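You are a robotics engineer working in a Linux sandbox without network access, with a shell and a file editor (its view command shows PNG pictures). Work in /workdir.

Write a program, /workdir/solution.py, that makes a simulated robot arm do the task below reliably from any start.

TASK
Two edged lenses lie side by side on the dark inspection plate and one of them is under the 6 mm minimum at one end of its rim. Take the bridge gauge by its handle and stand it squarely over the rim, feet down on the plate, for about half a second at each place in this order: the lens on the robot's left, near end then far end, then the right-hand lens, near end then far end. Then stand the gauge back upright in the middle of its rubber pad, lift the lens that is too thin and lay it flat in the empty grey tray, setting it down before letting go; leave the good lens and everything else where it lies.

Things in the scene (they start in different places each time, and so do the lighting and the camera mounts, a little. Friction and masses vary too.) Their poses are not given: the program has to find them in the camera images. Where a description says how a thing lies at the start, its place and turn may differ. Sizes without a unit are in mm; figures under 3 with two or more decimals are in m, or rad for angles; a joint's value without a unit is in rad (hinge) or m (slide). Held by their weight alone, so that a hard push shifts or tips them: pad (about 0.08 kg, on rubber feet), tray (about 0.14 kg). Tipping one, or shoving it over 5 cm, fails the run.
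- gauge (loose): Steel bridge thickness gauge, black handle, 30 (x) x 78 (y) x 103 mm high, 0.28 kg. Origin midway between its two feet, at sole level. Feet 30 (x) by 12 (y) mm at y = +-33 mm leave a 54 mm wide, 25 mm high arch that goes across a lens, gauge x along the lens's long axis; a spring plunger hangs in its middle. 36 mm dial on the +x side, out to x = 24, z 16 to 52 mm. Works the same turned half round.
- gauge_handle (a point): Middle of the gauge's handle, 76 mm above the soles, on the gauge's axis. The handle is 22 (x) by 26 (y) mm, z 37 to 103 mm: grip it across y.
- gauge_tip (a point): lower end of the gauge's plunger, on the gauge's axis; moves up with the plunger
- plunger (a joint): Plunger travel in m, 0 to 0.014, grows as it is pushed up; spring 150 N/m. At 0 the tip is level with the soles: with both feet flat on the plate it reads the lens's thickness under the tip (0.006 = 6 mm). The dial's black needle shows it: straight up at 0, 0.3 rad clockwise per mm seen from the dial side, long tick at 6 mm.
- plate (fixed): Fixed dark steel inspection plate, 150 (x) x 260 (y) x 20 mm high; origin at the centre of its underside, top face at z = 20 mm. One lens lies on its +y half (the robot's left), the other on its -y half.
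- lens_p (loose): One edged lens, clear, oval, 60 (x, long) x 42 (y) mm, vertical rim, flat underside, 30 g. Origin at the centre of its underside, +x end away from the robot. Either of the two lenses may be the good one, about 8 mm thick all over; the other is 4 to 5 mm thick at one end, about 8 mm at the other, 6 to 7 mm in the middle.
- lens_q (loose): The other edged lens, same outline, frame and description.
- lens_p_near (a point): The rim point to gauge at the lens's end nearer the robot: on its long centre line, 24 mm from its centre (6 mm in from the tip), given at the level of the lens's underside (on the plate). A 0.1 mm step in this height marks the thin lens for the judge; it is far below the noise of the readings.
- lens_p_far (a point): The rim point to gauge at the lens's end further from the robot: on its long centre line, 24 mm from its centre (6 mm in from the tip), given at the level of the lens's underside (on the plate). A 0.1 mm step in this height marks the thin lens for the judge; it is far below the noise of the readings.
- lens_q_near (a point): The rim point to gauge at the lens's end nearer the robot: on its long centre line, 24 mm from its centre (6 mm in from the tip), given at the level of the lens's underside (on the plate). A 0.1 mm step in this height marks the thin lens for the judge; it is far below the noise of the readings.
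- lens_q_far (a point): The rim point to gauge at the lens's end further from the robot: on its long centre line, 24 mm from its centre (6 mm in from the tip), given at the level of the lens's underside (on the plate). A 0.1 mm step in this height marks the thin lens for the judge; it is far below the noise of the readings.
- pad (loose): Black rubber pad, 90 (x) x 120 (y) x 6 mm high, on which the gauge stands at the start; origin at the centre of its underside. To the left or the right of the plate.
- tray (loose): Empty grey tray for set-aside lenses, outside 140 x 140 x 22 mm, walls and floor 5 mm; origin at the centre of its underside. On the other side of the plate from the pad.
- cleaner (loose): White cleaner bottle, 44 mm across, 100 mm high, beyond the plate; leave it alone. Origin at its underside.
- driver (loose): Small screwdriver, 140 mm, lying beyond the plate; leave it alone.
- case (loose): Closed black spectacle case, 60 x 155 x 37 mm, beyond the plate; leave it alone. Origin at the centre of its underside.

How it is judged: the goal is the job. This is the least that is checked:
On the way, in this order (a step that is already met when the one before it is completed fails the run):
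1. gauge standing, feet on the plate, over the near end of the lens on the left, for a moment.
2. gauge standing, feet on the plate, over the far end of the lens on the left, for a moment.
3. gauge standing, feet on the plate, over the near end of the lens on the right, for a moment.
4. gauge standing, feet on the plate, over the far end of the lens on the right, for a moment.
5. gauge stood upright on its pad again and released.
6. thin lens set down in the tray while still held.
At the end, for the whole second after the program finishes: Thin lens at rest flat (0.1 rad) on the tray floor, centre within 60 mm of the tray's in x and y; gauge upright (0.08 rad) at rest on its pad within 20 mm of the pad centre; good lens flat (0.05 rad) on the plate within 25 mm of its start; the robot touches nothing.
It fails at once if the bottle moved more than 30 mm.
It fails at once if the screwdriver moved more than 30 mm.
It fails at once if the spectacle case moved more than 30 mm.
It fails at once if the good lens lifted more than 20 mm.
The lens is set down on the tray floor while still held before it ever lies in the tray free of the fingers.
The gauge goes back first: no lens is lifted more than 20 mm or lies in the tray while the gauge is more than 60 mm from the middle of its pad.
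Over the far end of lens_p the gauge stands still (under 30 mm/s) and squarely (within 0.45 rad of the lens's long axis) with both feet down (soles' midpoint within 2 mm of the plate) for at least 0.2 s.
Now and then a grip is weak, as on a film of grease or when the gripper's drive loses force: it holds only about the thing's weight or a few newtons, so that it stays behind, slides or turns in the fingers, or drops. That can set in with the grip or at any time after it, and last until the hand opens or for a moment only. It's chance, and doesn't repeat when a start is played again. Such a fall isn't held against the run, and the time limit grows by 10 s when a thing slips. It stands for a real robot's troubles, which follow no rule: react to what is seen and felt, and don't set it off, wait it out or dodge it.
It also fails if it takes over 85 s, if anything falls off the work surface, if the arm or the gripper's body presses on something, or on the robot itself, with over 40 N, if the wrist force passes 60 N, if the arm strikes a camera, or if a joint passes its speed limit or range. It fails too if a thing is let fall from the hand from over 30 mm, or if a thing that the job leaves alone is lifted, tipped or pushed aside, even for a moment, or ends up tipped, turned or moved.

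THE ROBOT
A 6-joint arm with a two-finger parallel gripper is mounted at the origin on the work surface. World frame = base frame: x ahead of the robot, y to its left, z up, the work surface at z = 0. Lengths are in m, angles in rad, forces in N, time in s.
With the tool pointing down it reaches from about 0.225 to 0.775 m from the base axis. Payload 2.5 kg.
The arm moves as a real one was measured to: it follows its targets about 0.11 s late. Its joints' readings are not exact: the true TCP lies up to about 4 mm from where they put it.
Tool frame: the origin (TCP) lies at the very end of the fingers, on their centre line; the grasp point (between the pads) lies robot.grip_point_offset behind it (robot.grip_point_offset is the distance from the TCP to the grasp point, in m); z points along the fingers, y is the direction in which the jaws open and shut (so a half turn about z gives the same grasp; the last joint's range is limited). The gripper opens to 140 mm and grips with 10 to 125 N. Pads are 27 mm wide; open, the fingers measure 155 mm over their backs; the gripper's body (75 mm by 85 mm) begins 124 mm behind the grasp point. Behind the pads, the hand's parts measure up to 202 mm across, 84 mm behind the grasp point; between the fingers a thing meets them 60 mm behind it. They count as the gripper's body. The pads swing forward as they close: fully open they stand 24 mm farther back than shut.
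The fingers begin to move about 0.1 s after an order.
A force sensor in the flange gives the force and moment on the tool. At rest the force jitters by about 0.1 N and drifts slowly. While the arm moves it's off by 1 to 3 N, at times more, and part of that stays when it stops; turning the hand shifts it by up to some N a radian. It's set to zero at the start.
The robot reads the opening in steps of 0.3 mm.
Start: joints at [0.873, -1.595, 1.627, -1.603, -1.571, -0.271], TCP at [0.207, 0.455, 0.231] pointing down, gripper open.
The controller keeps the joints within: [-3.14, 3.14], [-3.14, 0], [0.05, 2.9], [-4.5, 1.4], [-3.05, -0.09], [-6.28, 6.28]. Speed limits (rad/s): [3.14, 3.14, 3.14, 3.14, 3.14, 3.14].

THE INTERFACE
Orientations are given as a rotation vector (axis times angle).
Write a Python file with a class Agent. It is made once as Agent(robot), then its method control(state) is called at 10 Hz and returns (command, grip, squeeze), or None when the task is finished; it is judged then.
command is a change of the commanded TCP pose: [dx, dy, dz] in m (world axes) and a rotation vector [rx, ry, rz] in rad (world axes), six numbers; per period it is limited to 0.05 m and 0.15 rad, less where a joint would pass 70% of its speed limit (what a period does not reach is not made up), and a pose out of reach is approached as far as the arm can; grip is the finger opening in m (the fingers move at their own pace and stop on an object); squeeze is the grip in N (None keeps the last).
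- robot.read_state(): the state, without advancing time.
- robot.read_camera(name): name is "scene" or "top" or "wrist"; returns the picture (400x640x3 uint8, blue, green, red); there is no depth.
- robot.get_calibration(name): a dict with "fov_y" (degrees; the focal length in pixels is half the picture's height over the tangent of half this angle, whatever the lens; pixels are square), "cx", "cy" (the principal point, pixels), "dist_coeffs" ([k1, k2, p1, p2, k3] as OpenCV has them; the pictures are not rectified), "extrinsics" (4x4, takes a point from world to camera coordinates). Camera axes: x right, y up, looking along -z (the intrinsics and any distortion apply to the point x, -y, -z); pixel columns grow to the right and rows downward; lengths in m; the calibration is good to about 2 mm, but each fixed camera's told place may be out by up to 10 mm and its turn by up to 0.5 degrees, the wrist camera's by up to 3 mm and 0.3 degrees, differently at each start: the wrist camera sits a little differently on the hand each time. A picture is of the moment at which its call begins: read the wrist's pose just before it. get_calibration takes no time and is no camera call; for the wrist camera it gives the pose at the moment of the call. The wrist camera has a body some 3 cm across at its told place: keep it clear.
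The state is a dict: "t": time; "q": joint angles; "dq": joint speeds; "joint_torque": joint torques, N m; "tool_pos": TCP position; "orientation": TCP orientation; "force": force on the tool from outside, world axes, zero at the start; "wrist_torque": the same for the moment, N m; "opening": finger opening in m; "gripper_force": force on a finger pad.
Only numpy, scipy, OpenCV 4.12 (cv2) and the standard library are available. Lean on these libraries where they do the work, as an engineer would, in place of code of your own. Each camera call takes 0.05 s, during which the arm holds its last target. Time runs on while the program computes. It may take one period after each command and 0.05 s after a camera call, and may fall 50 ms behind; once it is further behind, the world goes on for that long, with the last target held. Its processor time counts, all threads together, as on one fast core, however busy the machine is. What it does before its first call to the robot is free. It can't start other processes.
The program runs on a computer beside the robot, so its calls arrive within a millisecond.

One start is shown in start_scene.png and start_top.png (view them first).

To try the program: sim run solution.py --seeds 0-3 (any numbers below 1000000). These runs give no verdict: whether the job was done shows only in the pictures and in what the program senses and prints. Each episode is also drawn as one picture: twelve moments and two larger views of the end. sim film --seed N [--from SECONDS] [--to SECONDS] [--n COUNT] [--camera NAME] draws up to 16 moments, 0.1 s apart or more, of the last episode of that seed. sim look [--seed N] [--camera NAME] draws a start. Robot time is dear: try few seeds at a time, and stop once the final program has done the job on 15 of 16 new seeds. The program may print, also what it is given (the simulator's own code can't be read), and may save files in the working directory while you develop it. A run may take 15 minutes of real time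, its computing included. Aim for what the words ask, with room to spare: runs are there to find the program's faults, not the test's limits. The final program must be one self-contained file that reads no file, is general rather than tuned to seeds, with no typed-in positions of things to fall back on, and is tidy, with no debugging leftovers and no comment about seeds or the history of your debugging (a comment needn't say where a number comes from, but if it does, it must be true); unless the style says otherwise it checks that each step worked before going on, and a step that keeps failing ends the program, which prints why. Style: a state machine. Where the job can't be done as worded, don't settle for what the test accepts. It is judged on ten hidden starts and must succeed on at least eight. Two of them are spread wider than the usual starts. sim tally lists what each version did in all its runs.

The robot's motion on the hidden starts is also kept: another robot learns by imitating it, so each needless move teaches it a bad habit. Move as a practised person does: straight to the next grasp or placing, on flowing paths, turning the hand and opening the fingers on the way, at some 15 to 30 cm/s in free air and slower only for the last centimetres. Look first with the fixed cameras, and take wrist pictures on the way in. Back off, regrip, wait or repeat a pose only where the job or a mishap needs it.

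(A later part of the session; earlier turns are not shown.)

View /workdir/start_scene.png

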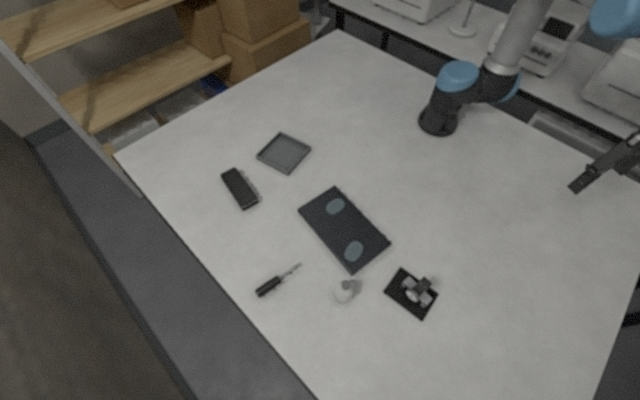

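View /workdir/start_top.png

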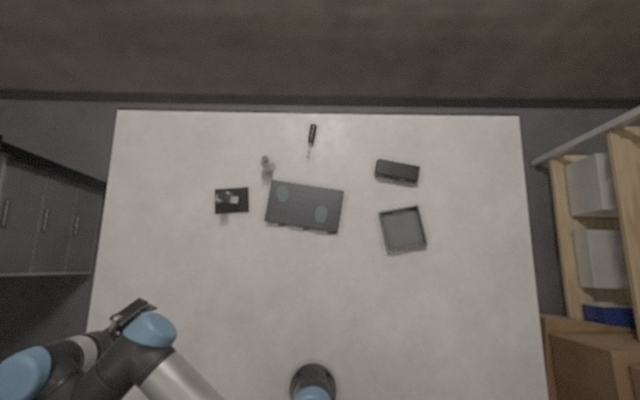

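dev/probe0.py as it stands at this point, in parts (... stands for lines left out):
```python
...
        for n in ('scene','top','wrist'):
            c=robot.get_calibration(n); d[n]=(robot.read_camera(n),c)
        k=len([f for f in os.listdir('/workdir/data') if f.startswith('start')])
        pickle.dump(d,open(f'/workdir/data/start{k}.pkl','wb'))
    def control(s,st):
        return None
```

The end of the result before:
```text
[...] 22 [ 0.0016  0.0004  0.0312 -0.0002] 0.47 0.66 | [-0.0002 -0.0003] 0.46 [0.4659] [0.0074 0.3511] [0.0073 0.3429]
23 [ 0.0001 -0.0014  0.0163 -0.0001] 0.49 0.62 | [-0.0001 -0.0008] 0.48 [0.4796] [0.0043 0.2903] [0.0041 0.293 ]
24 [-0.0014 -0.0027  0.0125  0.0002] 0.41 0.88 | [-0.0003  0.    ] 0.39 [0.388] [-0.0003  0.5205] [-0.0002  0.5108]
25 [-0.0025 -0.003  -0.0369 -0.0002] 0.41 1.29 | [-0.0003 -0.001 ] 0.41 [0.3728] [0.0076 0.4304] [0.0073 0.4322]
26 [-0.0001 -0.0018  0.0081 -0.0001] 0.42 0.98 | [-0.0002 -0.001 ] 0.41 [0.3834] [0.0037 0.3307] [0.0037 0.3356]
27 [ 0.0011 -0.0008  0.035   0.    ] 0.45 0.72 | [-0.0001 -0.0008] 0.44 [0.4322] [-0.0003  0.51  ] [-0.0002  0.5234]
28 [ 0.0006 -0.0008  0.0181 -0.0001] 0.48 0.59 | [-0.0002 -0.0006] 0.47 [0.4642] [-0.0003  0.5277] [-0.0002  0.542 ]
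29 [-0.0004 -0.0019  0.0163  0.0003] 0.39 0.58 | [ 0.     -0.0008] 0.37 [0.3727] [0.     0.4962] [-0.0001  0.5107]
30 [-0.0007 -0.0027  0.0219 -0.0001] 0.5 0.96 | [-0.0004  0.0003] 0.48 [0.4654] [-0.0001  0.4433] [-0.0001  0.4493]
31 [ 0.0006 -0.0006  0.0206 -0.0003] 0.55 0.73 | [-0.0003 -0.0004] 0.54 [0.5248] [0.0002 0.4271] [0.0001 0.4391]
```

```bash
cd /workdir; cat > dev/edit.py <<'E'
s=open('solution.py').read()
head=s[:s.index('class Thing:')]
head=head.replace('''def heading(transform):
    """The yaw of a frame whose y axis is about level."""
    return np.arctan2(-transform[0, 1], transform[1, 1])
''','''def heading(transform):
    """The direction in which a frame's x axis points, seen from above."""
    return np.arctan2(transform[1, 0], transform[0, 0])
''')
a=head.index('# The hand and its motion.');b=head.index('# Colour mixes')
head=head[:a]+'''# The hand and its motion.
OPEN = 0.060
GAUGE_SQUEEZE, LENS_SQUEEZE = 35.0, 20.0
SPEED, GAUGE_SPEED, CREEP_SPEED = 0.28, 0.23, 0.010
TURN_SPEED = 1.2
ACCELERATION, BRAKING = 0.7, 0.4
TOUCH_FORCE, BUMP_FORCE = 4.5, 20.0
CLEAR_HEIGHT = PLATE_TOP + LENS_THICKNESS + 2 * MM  # what is carried stays above this
MAX_MISHAPS = 4  # in any one state

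'''+head[b:]
head=head.replace('MM = 1e-3\n','cv2.setNumThreads(1)\n\nMM = 1e-3\n')
head=head.replace('''        self.blockers = []  # (frame, boxes) of what stands in the way
''','''        self.tool = None  # the hand's pose, for a wrist picture
        self.blockers = []  # (frame, boxes) of what stands in the way
''')
tail='''class Thing:
    """Something that rests on a surface, and how well its place (x, y, yaw) is known."""

    def __init__(self, model, place, z, reach, turn, mix=BRIGHTNESS, least=0.3):
        self.model, self.mix, self.least = model, mix, least
        self.place, self.z, self.roll = np.array(place, float), z, 0.0
        self.reach, self.turn = reach, turn
        self.seen = False

    def frame(self, place=None):
        x, y, yaw = (self.place if place is None else place).T
        return pose(x, y, self.z, yaw, roll=self.roll)

    def covers(self, points, size):
        local = (points[..., :2] - self.place[:2]) @ self.frame()[:2, :2]
        return np.all(np.abs(local) < np.divide(size, 2), -1)

    def refine(self, view):
        """Look for the thing near where it is believed to be; True if it was found."""
        need = 0.5 if self.seen else 0.65
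        if view.visible(self.model, self.frame())[1] < need:
            return False
        shifts = span(self.reach, 3 * MM)
        candidates = self.place + grid(shifts, shifts, span(self.turn, 0.12))
        place, match, share = view.fit(self.model, self.frame, candidates, [MM, MM, 0.02], self.mix)
        if match < self.least or share < need:
            return False
        self.place += (place - self.place) * (0.7 * share if self.seen else 1.0)
        self.reach, self.turn, self.seen = 6 * MM, 0.12, True
        return True


def rectangle_peaks(view, sizes):
    """For each size, rows (match, x, y, yaw) of where a dark rectangle may lie on the table."""
    cell = 3 * MM
    xs, ys = np.arange(0.90, 0.15, -cell), np.arange(0.69, -0.69, -cell)
    table = view.sample(grid(xs, ys, [0.014]).reshape(len(xs), len(ys), 3))
    table = cv2.GaussianBlur(np.log(table + 8), (0, 0), 1.0)
    peaks = [[] for _ in sizes]
    for degrees in np.arange(-45.0, 45.0, 5.0):
        turn = cv2.getRotationMatrix2D((len(ys) / 2, len(xs) / 2), -degrees, 1)
        turn[1, 2] += 80
        turned = cv2.warpAffine(table, turn, (len(ys), len(xs) + 160), borderMode=cv2.BORDER_REPLICATE)
        down, right = (np.tanh(2.5 * cv2.Sobel(turned, -1, *d)) for d in ((0, 1), (1, 0)))
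        for size, found in zip(sizes, peaks):
            rows, columns = (round(s / cell / 2) for s in size)
            level, upright = cv2.blur(down, (2 * columns - 1, 1)), cv2.blur(right, (1, 2 * rows - 1))
            sides = np.stack([-np.roll(level, rows, 0), np.roll(level, -rows, 0),
                              -np.roll(upright, columns, 1), np.roll(upright, -columns, 1)])
            match = (sides.mean(0) + sides.min(0)) / 2
            v, u = np.nonzero(match > 0.3)
            column, row = cv2.invertAffineTransform(turn) @ [u, v, np.ones(len(u))]
            found.append(np.c_[match[v, u], xs[0] - row * cell, ys[0] - column * cell,
                               np.full(len(u), np.radians(degrees))])
    return [np.vstack(found) for found in peaks]


def find_layout(view):
    """Rough places (x, y, yaw) of the plate, pad, tray, left lens and right lens in a fixed
    camera's view, and how sure the least certain one is (about 1 when all are plain)."""
    plates, pads, trays = rectangle_peaks(view, [PLATE_SIZE, PAD_SIZE, TRAY_SIZE])
    if not len(plates):
        return 0.0, None
    plate = plates[plates[:, 0].argmax()]
    top = pose(*plate[1:3], PLATE_TOP, plate[3])

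    def leftward(rows):
        return (rows[..., 1:3] - plate[1:3]) @ top[:2, 1]

    def on_plate(p):
        return top @ pose(p[..., 0], p[..., 1], 0.0, p[..., 2])

    pads = pads[np.abs(leftward(pads)) > PLATE_SIZE[1] / 2]
    if not len(pads):
        return 0.0, None
    pad = pads[pads[:, 0].argmax()]
    trays = trays[-np.sign(leftward(pad)) * leftward(trays) > PLATE_SIZE[1] / 2]
    if not len(trays):
        return 0.0, None
    tray = trays[trays[:, 0].argmax()]
    places, certainty = [plate[1:], pad[1:], tray[1:]], [plate[0] / 0.8, pad[0] / 0.8, tray[0] / 0.55]
    for side in (1, -1):
        candidates = grid(span(0.052, 4 * MM), side * 0.068 + span(0.044, 4 * MM), span(0.6, 0.3))
        found, match, _ = view.fit(lens_model(), on_plate, candidates, [2 * MM, 2 * MM, 0.1], TINT)
        places.append([*on_plate(found)[:2, 3], heading(on_plate(found))])
        certainty.append(match / 0.4)
    return min(certainty), places


def gauge_slip(view, believed):
    """Follow the gauge in the fingers. Returns where it is, and by how many pixels that
    differs from where it was believed to be (infinite if it is not seen there)."""
    def place(p):
        pivot = believed @ pose(p[..., 0], 0.0, HANDLE_MIDDLE + p[..., 1], pitch=p[..., 2])
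        return pivot @ pose(z=-HANDLE_MIDDLE)

    candidates = grid([0.0], span(8 * MM, 2 * MM), span(0.12, 0.06))
    slide, match, _ = view.fit(gauge_model, place, candidates, [0.5 * MM, MM, 0.015])
    shift = np.subtract(*(view.project(GAUGE_EDGES[:, :3], f) for f in (place(slide), believed)))
    return place(slide), np.hypot(*shift).mean() if match > GAUGE_MATCH else np.inf


def read_needle(view, gauge):
    """The plunger's travel as the dial shows it, and the needle's contrast."""
    angles = np.arange(-0.6, 4.3, 0.02)
    radii = np.linspace(0, 11 * MM, 20)
    hubs = grid(span(MM, 0.5 * MM), DIAL_HEIGHT + span(2 * MM, 0.5 * MM))
    y = hubs[:, 0, None, None] + np.sin(angles)[:, None] * radii
    z = hubs[:, 1, None, None] + np.cos(angles)[:, None] * radii
    points = np.stack([np.full_like(y, DIAL_FACE + 0.5 * MM), y, z], -1)
    shade = view.sample(points.reshape(len(hubs), -1, 3), gauge).reshape(y.shape)
    darkness = 1 - shade / np.median(shade)
    needle, hub = darkness[..., 4:].mean(2), darkness[..., 0]
    best = np.unravel_index(np.argmax(needle + hub), needle.shape)
    return float(angles[best[1]] / NEEDLE_GAIN), float(needle[best])


# ---------------------------------------------------------------- motion

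def towards(point, other, distance):
    return point + (other - point) * min(1.0, distance / (np.linalg.norm(other - point) + 1e-9))


class Path:
    """A timed path through corners (point, rounding before it, rounding after it).

    The hand's turn is spread over the part between the upright first and last stretches."""

    def __init__(self, start, corners, end, angle, top_speed, end_speed):
        knots = [start] + [corner[0] for corner in corners] + [end]
        pieces = [start]
        u = np.linspace(0, 1, 24)[:, None]
        for (point, before, after), last, following in zip(corners, knots, knots[2:]):
            a, b = towards(point, last, before), towards(point, following, after)
            pieces.append((1 - u) ** 2 * a + 2 * u * (1 - u) * point + u ** 2 * b)
        rough = np.vstack(pieces + [end])
        along = np.r_[0, np.cumsum(np.linalg.norm(np.diff(rough, axis=0), axis=1) + 1e-6)]
        s = np.linspace(0, along[-1], max(20, int(along[-1] / (2 * MM))))
        self.points = np.stack([np.interp(s, along, column) for column in rough.T], 1)

        away = np.linalg.norm(self.points[:, :2] - start[:2], axis=1) > MM
        short = np.linalg.norm(self.points[:, :2] - end[:2], axis=1) > MM
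        between = s[away & short]
        first, last = between[[0, -1]] if len(between) > 8 else (0.0, 0.8 * s[-1])
        share = np.clip((s - first) / (last - first), 0, 1)
        self.progress = share * share * (3 - 2 * share)

        bend = np.linalg.norm(np.gradient(np.gradient(self.points, s, axis=0), s, axis=0), axis=1)
        limit = np.minimum(np.sqrt(1.5 * ACCELERATION / (bend + 1e-6)), top_speed)
        limit = np.minimum(limit, TURN_SPEED / (angle * np.gradient(self.progress, s) + 1e-6))
        limit[0], limit[-1] = 0.0, end_speed
        rate = np.where(s < s[-1], ACCELERATION, BRAKING)
        speed = np.sqrt(np.min(limit ** 2 + 2 * rate * np.abs(s[:, None] - s), 1))
        self.times = np.r_[0, np.cumsum(2 * np.diff(s) / (speed[1:] + speed[:-1]))]

    def at(self, time):
        """The point reached at this time and the share of the turn done by then."""
        point = np.array([np.interp(time, self.times, column) for column in self.points.T])
        return point, np.interp(time, self.times, self.progress)


def arch(start, end, clear, headroom):
    """Corners for a move that goes sideways only above the height `clear`."""
    rounding = min(0.07, np.linalg.norm(end[:2] - start[:2]) / 2)
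    corners = []
    if start[2] < clear:
        corners.append((np.r_[start[:2], clear + headroom], headroom, rounding))
    if end[2] < clear:
        corners.append((np.r_[end[:2], clear + headroom], rounding, headroom))
    return corners


# ---------------------------------------------------------------- the job

class State(Enum):
    SURVEY = auto()
    REACH_GAUGE = auto()
    GRIP_GAUGE = auto()
    STAND_GAUGE = auto()
    READ_DIAL = auto()
    PARK_GAUGE = auto()
    RELEASE_GAUGE = auto()
    REACH_LENS = auto()
    GRIP_LENS = auto()
    LAY_LENS = auto()
    RELEASE_LENS = auto()
    # Only after a mishap:
    REVIEW_LENS = auto()
    SET_DOWN_GAUGE = auto()
    FIND_GAUGE = auto()
    FIND_LENS = auto()
    # The ends:
    DONE = auto()
    FAILED = auto()


class Mishap(Exception):
    """A step did not work; `then` is the state that deals with it."""

    def __init__(self, reason, then):
        super().__init__(reason)
        self.then = then


class Agent:
    def __init__(self, robot):
        self.robot = robot
        self.now = robot.read_state()
        self.sent = self.target = tool_pose(self.now)  # the last and the next commanded pose
        self.grip, self.squeeze = self.now["opening"], GAUGE_SQUEEZE
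        self.mount_error = np.eye(4)
        self.plate = self.pad = self.tray = self.gauge = self.thin = None
        self.lenses = []  # left, right
        self.grasp = None  # the intended pose of the hand on the gauge
        self.held = None  # the pose of the gauge in the hand
        self.route = None  # where the gauge's last carry began and was to end
        self.plate_error = None  # how much higher than expected the gauge met the plate
        self.readings = []
        self.lens_grip_turn, self.lens_width = 0.0, LENS_SIZE[1]
        self.state = State.SURVEY
        self.machine = self.run()

    def control(self, state):
        self.now = state
        try:
            next(self.machine)
        except StopIteration:
            return None
        command, self.sent = difference(self.sent, self.target), self.target
        return command, self.grip, self.squeeze

    def run(self):
        mishaps = Counter()
        while self.state not in (State.DONE, State.FAILED):
            try:
                self.state = yield from getattr(self, self.state.name.lower())()
            except Mishap as mishap:
                self.report(mishap)
                mishaps[self.state] += 1
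                self.state = mishap.then if mishaps[self.state] <= MAX_MISHAPS else State.FAILED
                if self.state is State.FAILED:
                    self.report(f"giving up, because {mishap}")
                yield from self.halt()

    def report(self, message):
        print(f"{self.now['t']:5.1f} s  {self.state.name}: {message}")

    # ------------------------------------------------------------ sensing

    def look(self):
        """A wrist picture that knows where the fingers are."""
        state = self.robot.read_state()
        tool = tool_pose(state)
        calibration = self.robot.get_calibration("wrist")
        correction = tool @ self.mount_error @ np.linalg.inv(tool)
        view = View(self.robot.read_camera("wrist"), calibration, correction)
        view.tool = tool
        view.blockers.append((tool, finger_boxes(state["opening"])))
        return view

    def calibrate_mount(self):
        """Find how the wrist camera sits on the hand from where it sees the open fingertips."""
        view = self.look()
        view.blockers.clear()
        edges = fingertip_edges(self.now["opening"])
        candidates = grid(span(5 * MM, MM), span(5 * MM, MM), span(4 * MM, 2 * MM), [0.0])
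        error, match, _ = view.fit(lambda eye: edges, lambda p: view.tool @ pose(*p.T), candidates,
                                   [0.5 * MM, 0.5 * MM, MM, 0.002])
        if match > 0.4:
            self.mount_error = pose(*error)

    def look_past_gauge(self, things):
        """Check that the gauge still sits in the hand, and refine the things seen beside it."""
        view = self.look()
        gauge, slip = gauge_slip(view, view.tool @ self.held)
        if slip > SLIP_PIXELS:
            raise Mishap("the gauge has slipped in the fingers", State.SET_DOWN_GAUGE)
        view.blockers.append((gauge, GAUGE_SOLID))
        for thing in things:
            thing.refine(view)
        return view

    def ground(self, points, lenses=()):
        """The height of what lies under the points."""
        height = np.zeros(points.shape[:-1])
        height[self.plate.covers(points, PLATE_SIZE)] = PLATE_TOP
        height[self.pad.covers(points, PAD_SIZE)] = PAD_TOP
        height[self.tray.covers(points, TRAY_SIZE)] = TRAY_TOP
        height[self.tray.covers(points, np.subtract(TRAY_SIZE, 2 * TRAY_WALL))] = TRAY_FLOOR
        for lens in lenses:
            height[lens.covers(points, LENS_SIZE)] = lens.z + LENS_THICKNESS
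        return height

    def distance_to(self, thing):
        return np.linalg.norm(self.now["tool_pos"][:2] - thing.place[:2])

    def good_lenses(self):
        return [lens for lens in self.lenses if lens is not self.thin]

    def gauging_spot(self):
        """Where the gauge is to stand next: left lens, then right; near end, then far."""
        lens, far = divmod(len(self.readings), 2)
        return self.lenses[lens].frame() @ pose(x=RIM_OFFSET if far else -RIM_OFFSET)

    def gauge_job(self):
        return State.STAND_GAUGE if len(self.readings) < 4 else State.PARK_GAUGE

    # ------------------------------------------------------------ moving

    def wait(self, seconds):
        for _ in range(round(seconds / PERIOD)):
            yield

    def halt(self):
        """Stop short, and ease off if the hand is pressing on something."""
        pressing = np.linalg.norm(self.now["force"]) > BUMP_FORCE / 2
        back = difference(self.target, tool_pose(self.now))
        self.target = displaced(self.target, back if pressing else back / 2)
        yield from self.wait(0.3)

    def set_height(self, z):
        self.target = pose(z=z - self.target[2, 3]) @ self.target

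    def travel(self, goal, corners, trouble, watch=None, speed=SPEED, landing=False):
        """Move to goal(), which may shift as `watch` refines the scene on the way.

        `watch` is called every period and told if a picture is due. A bump leads to the state
        `trouble`. A landing ends at creeping speed, or early on a touch. Returns the upward
        force that was usual on the way."""
        start, planned = self.target, goal()
        a, b, turn = start[:3, 3], planned[:3, 3], difference(start, planned)[3:]
        path = Path(a, corners(a, b), b, np.linalg.norm(turn), speed, CREEP_SPEED if landing else 0.0)
        count = int(np.ceil(path.times[-1] / PERIOD))
        update, share = np.zeros(6), 0.0
        forces, usual = [], self.now["force"]
        for tick in range(count):
            force = self.now["force"]
            if tick > 1:
                forces.append(force)
                usual = np.median(forces[-12:], 0)
                if landing and share == 1 and force[2] - usual[2] > TOUCH_FORCE:
                    break
                if np.linalg.norm(force) > BUMP_FORCE:
                    raise Mishap("the hand met an obstacle", trouble)
            if watch:
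                jolt = abs(force[2] - usual[2]) > 2.2 or np.linalg.norm(force - usual) > 4
                watch(1 < tick < count - 2 and (tick % 3 == 0 or jolt))
            update += (difference(planned, goal()) - update) * max(0.4, 1 / (count - tick))
            point, share = path.at(path.times[-1] * (tick + 1) / count)
            self.target = displaced(displaced(start, np.r_[point - a, share * turn]), share * update)
            yield
        return usual[2]

    def touch_down(self, usual, hold, trouble):
        """Creep down until the upward force rises above `usual`, and rest there for `hold`
        seconds. Returns the height of the touch."""
        lowest = self.target[2, 3] - 0.014
        while True:
            while self.now["force"][2] - usual < TOUCH_FORCE:
                if self.target[2, 3] < lowest:
                    raise Mishap("nothing was touched on the way down", trouble)
                self.set_height(self.target[2, 3] - CREEP_SPEED * PERIOD)
                yield
            height = self.now["tool_pos"][2]
            self.set_height(height - 0.2 * MM)
            yield from self.wait(hold)
            if self.now["force"][2] - usual > 2.0:
                return height

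    def close_on(self, width, squeeze):
        """Close the fingers; True if they stop on something of this width."""
        self.grip, self.squeeze = 0.0, squeeze
        for tick in range(15):
            last = self.now["opening"]
            yield
            if tick > 1 and abs(self.now["opening"] - last) < 0.5 * MM:
                break
        self.sent = self.target = tool_pose(self.now)
        return abs(self.now["opening"] - width) < 4 * MM

    def open_to(self, opening):
        self.grip = opening
        for _ in range(10):
            yield
            if self.now["opening"] > opening - 0.014:
                return
        raise Mishap("the fingers do not open", State.FAILED)

    def carry_gauge(self, spot, things, margin, headroom):
        """Carry the gauge to spot() and stand it there, creeping the last `margin`.
        Returns how much higher than expected it touched."""
        def standing():
            return spot() @ np.linalg.inv(self.held)

        def watch(picture_due):
            if self.now["opening"] < HANDLE_WIDTH - 5 * MM:
                raise Mishap("the gauge has left the fingers", State.FIND_GAUGE)
            if picture_due:
                self.look_past_gauge(things)

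        self.route = (self.target @ self.held)[:3, 3], spot()[:3, 3]
        clear = CLEAR_HEIGHT + standing()[2, 3] - spot()[2, 3]
        usual = yield from self.travel(
            lambda: pose(z=margin) @ standing(), lambda a, b: arch(a, b, clear, headroom),
            State.SET_DOWN_GAUGE, watch, GAUGE_SPEED, landing=True)
        height = yield from self.touch_down(usual, 0.3, State.SET_DOWN_GAUGE)
        return height - standing()[2, 3]

    def search(self, find, height, trouble):
        """Call find(view) from where the hand is, then from further and further back."""
        here, yaw = self.target[:3, 3], heading(self.target)
        if find(self.look()):
            return
        for rise, back in ((0.02, 0.04), (0.08, 0.09)):
            lookout = pose(*here[:2], height + rise, yaw) @ pose(x=-back, pitch=0.15, roll=np.pi)
            yield from self.travel(lambda: lookout, lambda a, b: arch(a, b, height, 0.02), State.FAILED)
            yield from self.wait(0.2)
            if find(self.look()):
                return
        raise Mishap(trouble, State.FAILED)

    # ------------------------------------------------------------ states

    def survey(self):
        self.calibrate_mount()
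        certainty, places = 0.0, None
        for camera in ("top", "scene"):
            if certainty < 1:
                view = View(self.robot.read_camera(camera), self.robot.get_calibration(camera))
                certainty, places = max((certainty, places), find_layout(view), key=lambda found: found[0])
        if certainty < 0.6:
            raise Mishap("the plate, lenses, pad and tray were not all found", State.SURVEY)
        plate, pad, tray, *lenses = places
        self.plate = Thing(rectangle_model(PLATE_SIZE, -PLATE_TOP, 0.0), plate, PLATE_TOP, 0.021, 0.0)
        self.pad = Thing(rectangle_model(PAD_SIZE, -PAD_TOP, 0.0), pad, PAD_TOP, 0.030, 0.12)
        self.tray = Thing(rectangle_model(TRAY_SIZE, -TRAY_FLOOR, TRAY_TOP - TRAY_FLOOR), tray,
                          TRAY_FLOOR, 0.024, 0.12, least=0.25)
        self.gauge = Thing(gauge_model, pad, PAD_TOP, 0.036, 0.72, least=GAUGE_MATCH)
        self.lenses = [Thing(lens_model(), lens, PLATE_TOP, 0.021, 0.24, TINT) for lens in lenses]

        # The hand leans outward on the handle, as far as its reach allows, to see the dial.
        farthest = max(np.hypot(*pad[:2]), *(np.hypot(*lens[:2]) + RIM_OFFSET for lens in lenses))
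        lean = np.clip((0.82 - farthest) / 0.34, 0.12, 0.3)
        self.grasp = (pose(z=HANDLE_MIDDLE - 3 * MM, pitch=lean, roll=np.pi)
                      @ pose(z=self.robot.grip_point_offset))
        yield from ()
        return State.REACH_GAUGE

    def reach_gauge(self):
        clear = self.gauge.z + GAUGE_HEIGHT + 8 * MM

        def watch(picture_due):
            if not self.gauge.seen and self.target[2, 3] < clear + 0.01:
                raise Mishap("the gauge was not seen on the way in", State.FIND_GAUGE)
            if picture_due and self.distance_to(self.gauge) < 0.2 and self.now["tool_pos"][2] > clear - 0.02:
                self.sight_pad_and_gauge(self.look())

        def corners(a, b):
            astride = self.distance_to(self.gauge) < 0.016
            return [] if astride else arch(a, b, clear, 0.04)

        self.grip = OPEN
        yield from self.travel(lambda: self.gauge.frame() @ self.grasp, corners, State.FIND_GAUGE, watch)
        return State.GRIP_GAUGE

    def sight_pad_and_gauge(self, view):
        """The first sight of the pad shows the fixed camera's error, which all things share."""
        rough, first = self.pad.place[:2].copy(), not self.pad.seen
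        if self.pad.refine(view) and first:
            for thing in (self.gauge, self.plate, self.tray, *self.lenses):
                if not thing.seen:
                    thing.place[:2] += self.pad.place[:2] - rough
        if self.pad.seen:
            self.gauge.refine(view)

    def grip_gauge(self):
        if not (yield from self.close_on(HANDLE_WIDTH, GAUGE_SQUEEZE)):
            raise Mishap("the fingers did not close on the handle", State.FIND_GAUGE)
        view = self.look()
        expected = view.tool @ np.linalg.inv(self.grasp)
        expected[2, 3] = self.gauge.z
        shift, match, _ = view.fit(gauge_model, lambda p: expected @ pose(*p.T),
                                   grid(span(6 * MM, MM), span(3 * MM, MM)), [0.5 * MM, 0.5 * MM])
        if match < GAUGE_MATCH:
            raise Mishap("the gauge is not seen between the fingers", State.FIND_GAUGE)
        self.held = np.linalg.inv(view.tool) @ expected @ pose(*shift)
        self.plate_error = None
        return self.gauge_job()

    def stand_gauge(self):
        index, far = divmod(len(self.readings), 2)
        margin = 2.5 * MM if self.plate_error is None else self.plate_error + MM
        things = self.lenses[index:] + ([] if self.plate.seen else [self.plate])
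        error = yield from self.carry_gauge(self.gauging_spot, things, margin, 0.007 if far else 0.012)
        if error > 3.5 * MM:
            self.look_past_gauge([])
            raise Mishap("a foot of the gauge stands on something", State.REVIEW_LENS)
        self.plate_error = error
        return State.READ_DIAL

    def read_dial(self):
        index, far = divmod(len(self.readings), 2)
        view = self.look_past_gauge(self.lenses[index:])
        gauge = view.tool @ self.held
        thickness, contrast = read_needle(view, gauge)
        miss = difference(gauge, self.gauging_spot())
        if not self.lenses[index].seen or np.hypot(*miss[:2]) > 3 * MM or abs(miss[5]) > 0.2:
            raise Mishap("the gauge does not stand squarely over the rim", State.REVIEW_LENS)
        if contrast < 0.15 or not 2.5 * MM < thickness < 10 * MM:
            raise Mishap("the dial shows no lens under the plunger", State.REVIEW_LENS)
        self.report(f"{('left', 'right')[index]} lens, {('near', 'far')[far]} end: {thickness / MM:.1f} mm")
        self.readings.append(thickness)
        yield from self.wait(0.1)
        if len(self.readings) == 4:
            too_thin = np.reshape(self.readings, (2, 2)).min(1) < MIN_THICKNESS
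            if too_thin.sum() != 1:
                self.readings.clear()
                raise Mishap("the readings do not single out one thin lens", State.STAND_GAUGE)
            self.thin = self.lenses[too_thin.argmax()]
        return self.gauge_job()

    def park_gauge(self):
        yield from self.carry_gauge(self.pad.frame, [self.pad], 2.5 * MM, 0.012)
        return State.RELEASE_GAUGE

    def release_gauge(self):
        yield from self.open_to(OPEN)
        self.gauge.place, self.gauge.z, self.gauge.roll = self.pad.place.copy(), PAD_TOP, 0.0
        self.gauge.reach, self.gauge.turn = 9 * MM, 0.12
        if not self.gauge.refine(self.look()):
            raise Mishap("the gauge is not standing in the middle of its pad", State.FIND_GAUGE)
        return State.REACH_LENS

    def reach_lens(self):
        def goal():
            return self.thin.frame() @ pose(z=MM, yaw=self.lens_grip_turn, roll=np.pi)

        def corners(a, b):
            if self.distance_to(self.gauge) > 0.02:
                return arch(a, b, CLEAR_HEIGHT + 5 * MM, 0.02)
            level = PAD_TOP + GAUGE_HEIGHT + 0.020
            over = np.r_[a[:2], level]
            past = towards(over, np.r_[b[:2], level], 0.075)
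            return [(over, 0.015, 0.035), (past, 0.04, 0.04), (np.r_[b[:2], b[2] + 0.04], 0.04, 0.025)]

        def watch(picture_due):
            if picture_due and self.distance_to(self.thin) < 0.12:
                self.thin.refine(self.look())

        self.grip = self.lens_width + OPEN - LENS_SIZE[1]
        self.thin.reach = 0.015
        usual = yield from self.travel(goal, corners, State.FIND_LENS, watch, landing=True)
        yield from self.touch_down(usual, 0.0, State.FIND_LENS)
        return State.GRIP_LENS

    def grip_lens(self):
        # The pads swing forward as they close: rise enough for them to end just off the surface.
        self.set_height(self.target[2, 3] + 0.075 * self.lens_width)
        if not (yield from self.close_on(self.lens_width, LENS_SQUEEZE)):
            raise Mishap("the fingers did not close on the lens", State.FIND_LENS)
        return State.LAY_LENS

    def lay_lens(self):
        above, yaw = self.target[2, 3] - self.thin.z, heading(self.target)

        def goal():
            return pose(*self.tray.place[:2], TRAY_FLOOR + above + 2 * MM, yaw, roll=np.pi)

        def watch(picture_due):
            if self.now["opening"] < self.lens_width - 6 * MM:
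                raise Mishap("the lens has left the fingers", State.FIND_LENS)
            if picture_due and 0.02 < self.distance_to(self.tray) < 0.15:
                self.tray.refine(self.look())

        usual = yield from self.travel(goal, lambda a, b: arch(a, b, CLEAR_HEIGHT + above, 0.016),
                                       State.LAY_LENS, watch, landing=True)
        yield from self.touch_down(usual, 0.3, State.LAY_LENS)
        watch(False)
        return State.RELEASE_LENS

    def release_lens(self):
        yield from self.open_to(self.lens_width + OPEN - LENS_SIZE[1])
        self.thin.place = np.r_[self.target[:2, 3], heading(self.target) - self.lens_grip_turn]
        self.thin.z, self.thin.reach, self.thin.turn = TRAY_FLOOR, 0.021, 0.36
        away = pose(z=0.06) @ self.target
        yield from self.travel(lambda: away, lambda a, b: [], State.FAILED)
        if not self.thin.refine(self.look()):
            raise Mishap("the lens is not seen in the tray", State.FIND_LENS)
        self.report("the thin lens lies in the tray")
        return State.DONE

    # ------------------------------------------------------------ states that mend

    def review_lens(self):
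        """Draw the gauge back from the lens to see all of it afresh."""
        lens = self.lenses[len(self.readings) // 2]
        back = lens.frame() @ pose(x=-0.06, z=0.02) @ np.linalg.inv(self.held)
        yield from self.travel(lambda: back, lambda a, b: arch(a, b, b[2] - 8 * MM, 8 * MM),
                               State.SET_DOWN_GAUGE)
        yield from self.wait(0.2)
        lens.seen, lens.reach, lens.turn = False, 0.03, 0.6
        self.look_past_gauge([lens])
        if not lens.seen:
            raise Mishap("the lens is not seen", State.REVIEW_LENS)
        return State.STAND_GAUGE

    def set_down_gauge(self):
        """Stand the slipping gauge on the nearest level place, so that it can be gripped anew."""
        view = self.look()
        believed = view.tool @ self.held

        def place(p):
            pivot = believed @ pose(p[..., 0], 0.0, HANDLE_MIDDLE, pitch=p[..., 2])
            return pivot @ pose(z=p[..., 1] - HANDLE_MIDDLE)

        candidates = grid(span(9 * MM, 3 * MM), span(0.027, 2 * MM) - 0.022, span(0.5, 0.07))
        slide, match, _ = view.fit(gauge_model, place, candidates, [MM, MM, 0.02])
        gauge = place(slide)
        soles = apply(gauge, GAUGE_SOLES)
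        gap = np.min(soles[:, 2] - self.ground(soles, self.lenses))
        print('set down', slide, match, gap)
        if match < GAUGE_MATCH or gap < 3 * MM:
            return State.FIND_GAUGE

        sites = [pose(*point[:2], 0.0, heading(gauge)) for point in np.linspace(*self.route, 80)]
        sites.sort(key=lambda site: np.linalg.norm(site[:2, 3] - gauge[:2, 3]))
        for site in sites:
            heights = self.ground(apply(site, GAUGE_SOLES * [1.3, 1.05, 1]), self.lenses)
            if np.ptp(heights) == 0:
                break
        landing = pose(z=heights.max() + 4 * MM) @ site @ np.linalg.inv(gauge) @ view.tool

        def corners(a, b):
            return [(np.r_[b[:2], max(a[2], b[2])], 0.01, 0.005)] if np.linalg.norm((b - a)[:2]) > 5 * MM else []

        usual = yield from self.travel(lambda: landing, corners, State.FIND_GAUGE, speed=0.12, landing=True)
        for _ in range(8):
            if self.now["force"][2] - usual > TOUCH_FORCE:
                break
            self.set_height(self.target[2, 3] - CREEP_SPEED * PERIOD)
            yield
        self.set_height(self.now["tool_pos"][2])
        return State.FIND_GAUGE

    def find_gauge(self):
        centre, yaw = self.target[:2, 3], heading(self.target)

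        def resting(p):
            x, y, turn = p.T
            across = FOOT_OFFSET * np.stack([-np.sin(turn), np.cos(turn)], -1)
            left, right = (self.ground(p[..., :2] + side * across, self.lenses) for side in (1, -1))
            return pose(x, y, (left + right) / 2, turn, roll=np.arcsin((left - right) / (2 * FOOT_OFFSET)))

        def find(view):
            shifts = span(0.09, 3 * MM)
            fits = [view.fit(gauge_model, resting, grid(centre[0] + shifts, centre[1] + shifts, [yaw + turn]),
                             [MM, MM, 0.03]) for turn in span(0.75, 0.25)]
            place, match, share = max(fits, key=lambda fit: fit[1] * (fit[2] > 0.5))
            print('find gauge', place, match, share, read_needle(view, resting(place)))
            if match < GAUGE_MATCH or share < 0.5 or read_needle(view, resting(place))[1] < 0.15:
                return False
            frame = resting(place)
            self.gauge.place, self.gauge.z, self.gauge.roll = place, frame[2, 3], np.arcsin(frame[2, 1])
            self.gauge.reach, self.gauge.turn, self.gauge.seen = 6 * MM, 0.12, True
            return True

        yield from self.open_to(OPEN + 0.02)
        yield from self.wait(0.3)
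        yield from self.search(find, PLATE_TOP + GAUGE_HEIGHT + 0.01, "the gauge is not standing anywhere near")
        return State.REACH_GAUGE

    def find_lens(self):
        centre, yaw = self.target[:2, 3], heading(self.target)
        good = self.good_lenses()

        def lying(p):
            return pose(p[..., 0], p[..., 1], self.ground(p[..., :2]), p[..., 2])

        def find(view):
            shifts = span(0.10, 3 * MM)
            candidates = grid(centre[0] + shifts, centre[1] + shifts, yaw + span(1.5, 0.3))
            candidates = candidates[np.linalg.norm(candidates[:, :2] - good[0].place[:2], axis=1) > 0.025]
            fingers, view.blockers = view.blockers, []
            place, _, _ = view.fit(self.thin.model, lying, candidates, [MM, MM, 0.04], TINT)
            view.blockers = fingers
            self.thin.place, self.thin.z = place, lying(place)[2, 3]
            self.thin.reach, self.thin.turn, self.thin.seen = 3 * MM, 0.12, False
            print('find lens', place, self.thin.z)
            return self.thin.refine(view)

        def obstruction(grip):
            turn, width = grip
            pads = grid(span(0.014, 7 * MM), np.outer([1, -1], width / 2 + np.array([6, 11, 17]) * MM).ravel(), [0.0])
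            return self.ground(apply(self.thin.frame() @ pose(yaw=turn), pads), good).max().clip(self.thin.z)

        if self.now["tool_pos"][2] < CLEAR_HEIGHT:
            self.set_height(self.target[2, 3] + 2 * MM)
        yield from self.open_to(OPEN + 0.01)
        yield from self.wait(0.2)
        yield from self.search(find, 0.06, "the lens is nowhere near")
        turn, self.lens_width = min([(0.0, LENS_SIZE[1]), (np.pi / 2, LENS_SIZE[0])], key=obstruction)
        outward = np.arctan2(self.thin.place[1], self.thin.place[0])
        self.lens_grip_turn = turn + np.pi * round((outward - self.thin.place[2] - turn) / np.pi)
        return State.REACH_LENS
'''
head=head.replace('TRAY_SIZE, TRAY_TOP, TRAY_FLOOR = (0.140, 0.140), 0.022, 0.005','TRAY_SIZE, TRAY_TOP, TRAY_FLOOR, TRAY_WALL = (0.140, 0.140), 0.022, 0.005, 0.005')
head=head.replace('HANDLE_WIDTH, HANDLE_MIDDLE, GAUGE_HEIGHT = 0.026, 0.076, 0.103','HANDLE_WIDTH, HANDLE_MIDDLE, GAUGE_HEIGHT, FOOT_OFFSET = 0.026, 0.076, 0.103, 0.033')
head=head.replace('TINT = (1.0, 2.3, -3.0)\n','TINT = (1.0, 2.3, -3.0)\nGAUGE_MATCH = 0.27  # the least match at which the gauge counts as seen\nSLIP_PIXELS = 3.0\n')
head=head.replace('\n\ndef gauge_model(eye)','GAUGE_SOLES = grid([-15, 0, 15], [-39, -27, 27, 39], [0]) * MM\n\n\ndef gauge_model(eye)')
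open('solution.py','w').write(head+tail)
E
python3 dev/edit.py
cat > dev/g.py <<'E'
import sys;sys.path.insert(0,'.')
from common import *
from solution import *
import time
for k in range(16):
    d=pickle.load(open(f'data/start{k}.pkl','rb'));t=time.process_time()
    a,b=[find_layout(View(*d[n])) for n in('top','scene')]
    print(k,round(a[0],2),round(b[0],2),np.abs(np.array(a[1])-b[1]).max(0),(time.process_time()-t)/2)
E
python3 dev/g.py; sim run dev/log.py --seeds 0-1
```

```text
0 1.22 1.02 [0.0197 0.0052 0.0375] 0.3607738995
1 1.23 1.14 [0.0219 0.0145 0.0873] 0.33799580399999996
2 1.24 1.03 [0.0115 0.0244 0.1   ] 0.3415188520000001
3 1.06 1.21 [0.0129 0.019  0.0873] 0.353182364
4 1.24 1.1 [0.0079 0.0125 0.0625] 0.3442893885
5 1.25 1.2 [0.012  0.0111 0.0873] 0.34916265699999993
6 1.23 1.13 [0.0131 0.0116 0.0125] 0.33822412550000003
7 1.21 0.93 [0.011  0.0068 0.025 ] 0.3480993739999998
8 1.25 0.58 [0.0182 0.0045 0.1125] 0.34328913100000014
9 1.24 1.1 [0.0168 0.0095 0.025 ] 0.35163677549999983
10 1.25 0.98 [0.0092 0.0076 0.1   ] 0.34261254900000004
11 1.22 1.17 [0.009  0.007  0.0873] 0.34031956900000004
12 1.22 1.14 [0.0061 0.0117 0.1125] 0.34981373699999985
13 1.16 1.17 [0.0179 0.0093 0.0873] 0.34682753699999935
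14 1.13 1.09 [0.012  0.0055 0.0375] 0.3329695059999995
15 1.23 1.08 [0.0128 0.004  0.0873] 0.35428012649999996
seed 0: ran (27.1 s, 0.45 s of it while the program computed)
  peaks (forces smoothed over 0.04 s; joint_speed as a share of its limit): {'wrist_N': 21.59, 'joint_speed': 0.36}
  printed:
    log 1
      2.9 s  GRIP_GAUGE: the fingers did not close on the handle
    find gauge [0.3853 0.3301 0.2958] 0.45544612407684326 0.9551569506726457 (-0.0001333333333333316, 0.6027295589447021)
      9.1 s  READ_DIAL: left lens, near end: 7.2 mm
     10.8 s  READ_DIAL: left lens, far end: 4.1 mm
     13.1 s  READ_DIAL: right lens, near end: 7.5 mm
     14.6 s  READ_DIAL: right lens, far end: 7.7 mm
     25.8 s  RELEASE_LENS: the thin lens lies in the tray
seed 1: ran (24.64 s, 0.19 s of it while the program computed)
  peaks (forces smoothed over 0.04 s; joint_speed as a share of its limit): {'wrist_N': 14.31, 'joint_speed': 0.24}
  printed:
    log 1
      7.9 s  READ_DIAL: left lens, near end: 7.4 mm
      9.5 s  READ_DIAL: left lens, far end: 3.9 mm
     11.5 s  READ_DIAL: right lens, near end: 7.5 mm
     13.0 s  READ_DIAL: right lens, far end: 7.8 mm
     23.3 s  RELEASE_LENS: the thin lens lies in the tray
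seed 0 drawn, picture: /workdir/pics/film_20_0.png
seed 1 drawn, picture: /workdir/pics/film_20_1.png
2 run
```

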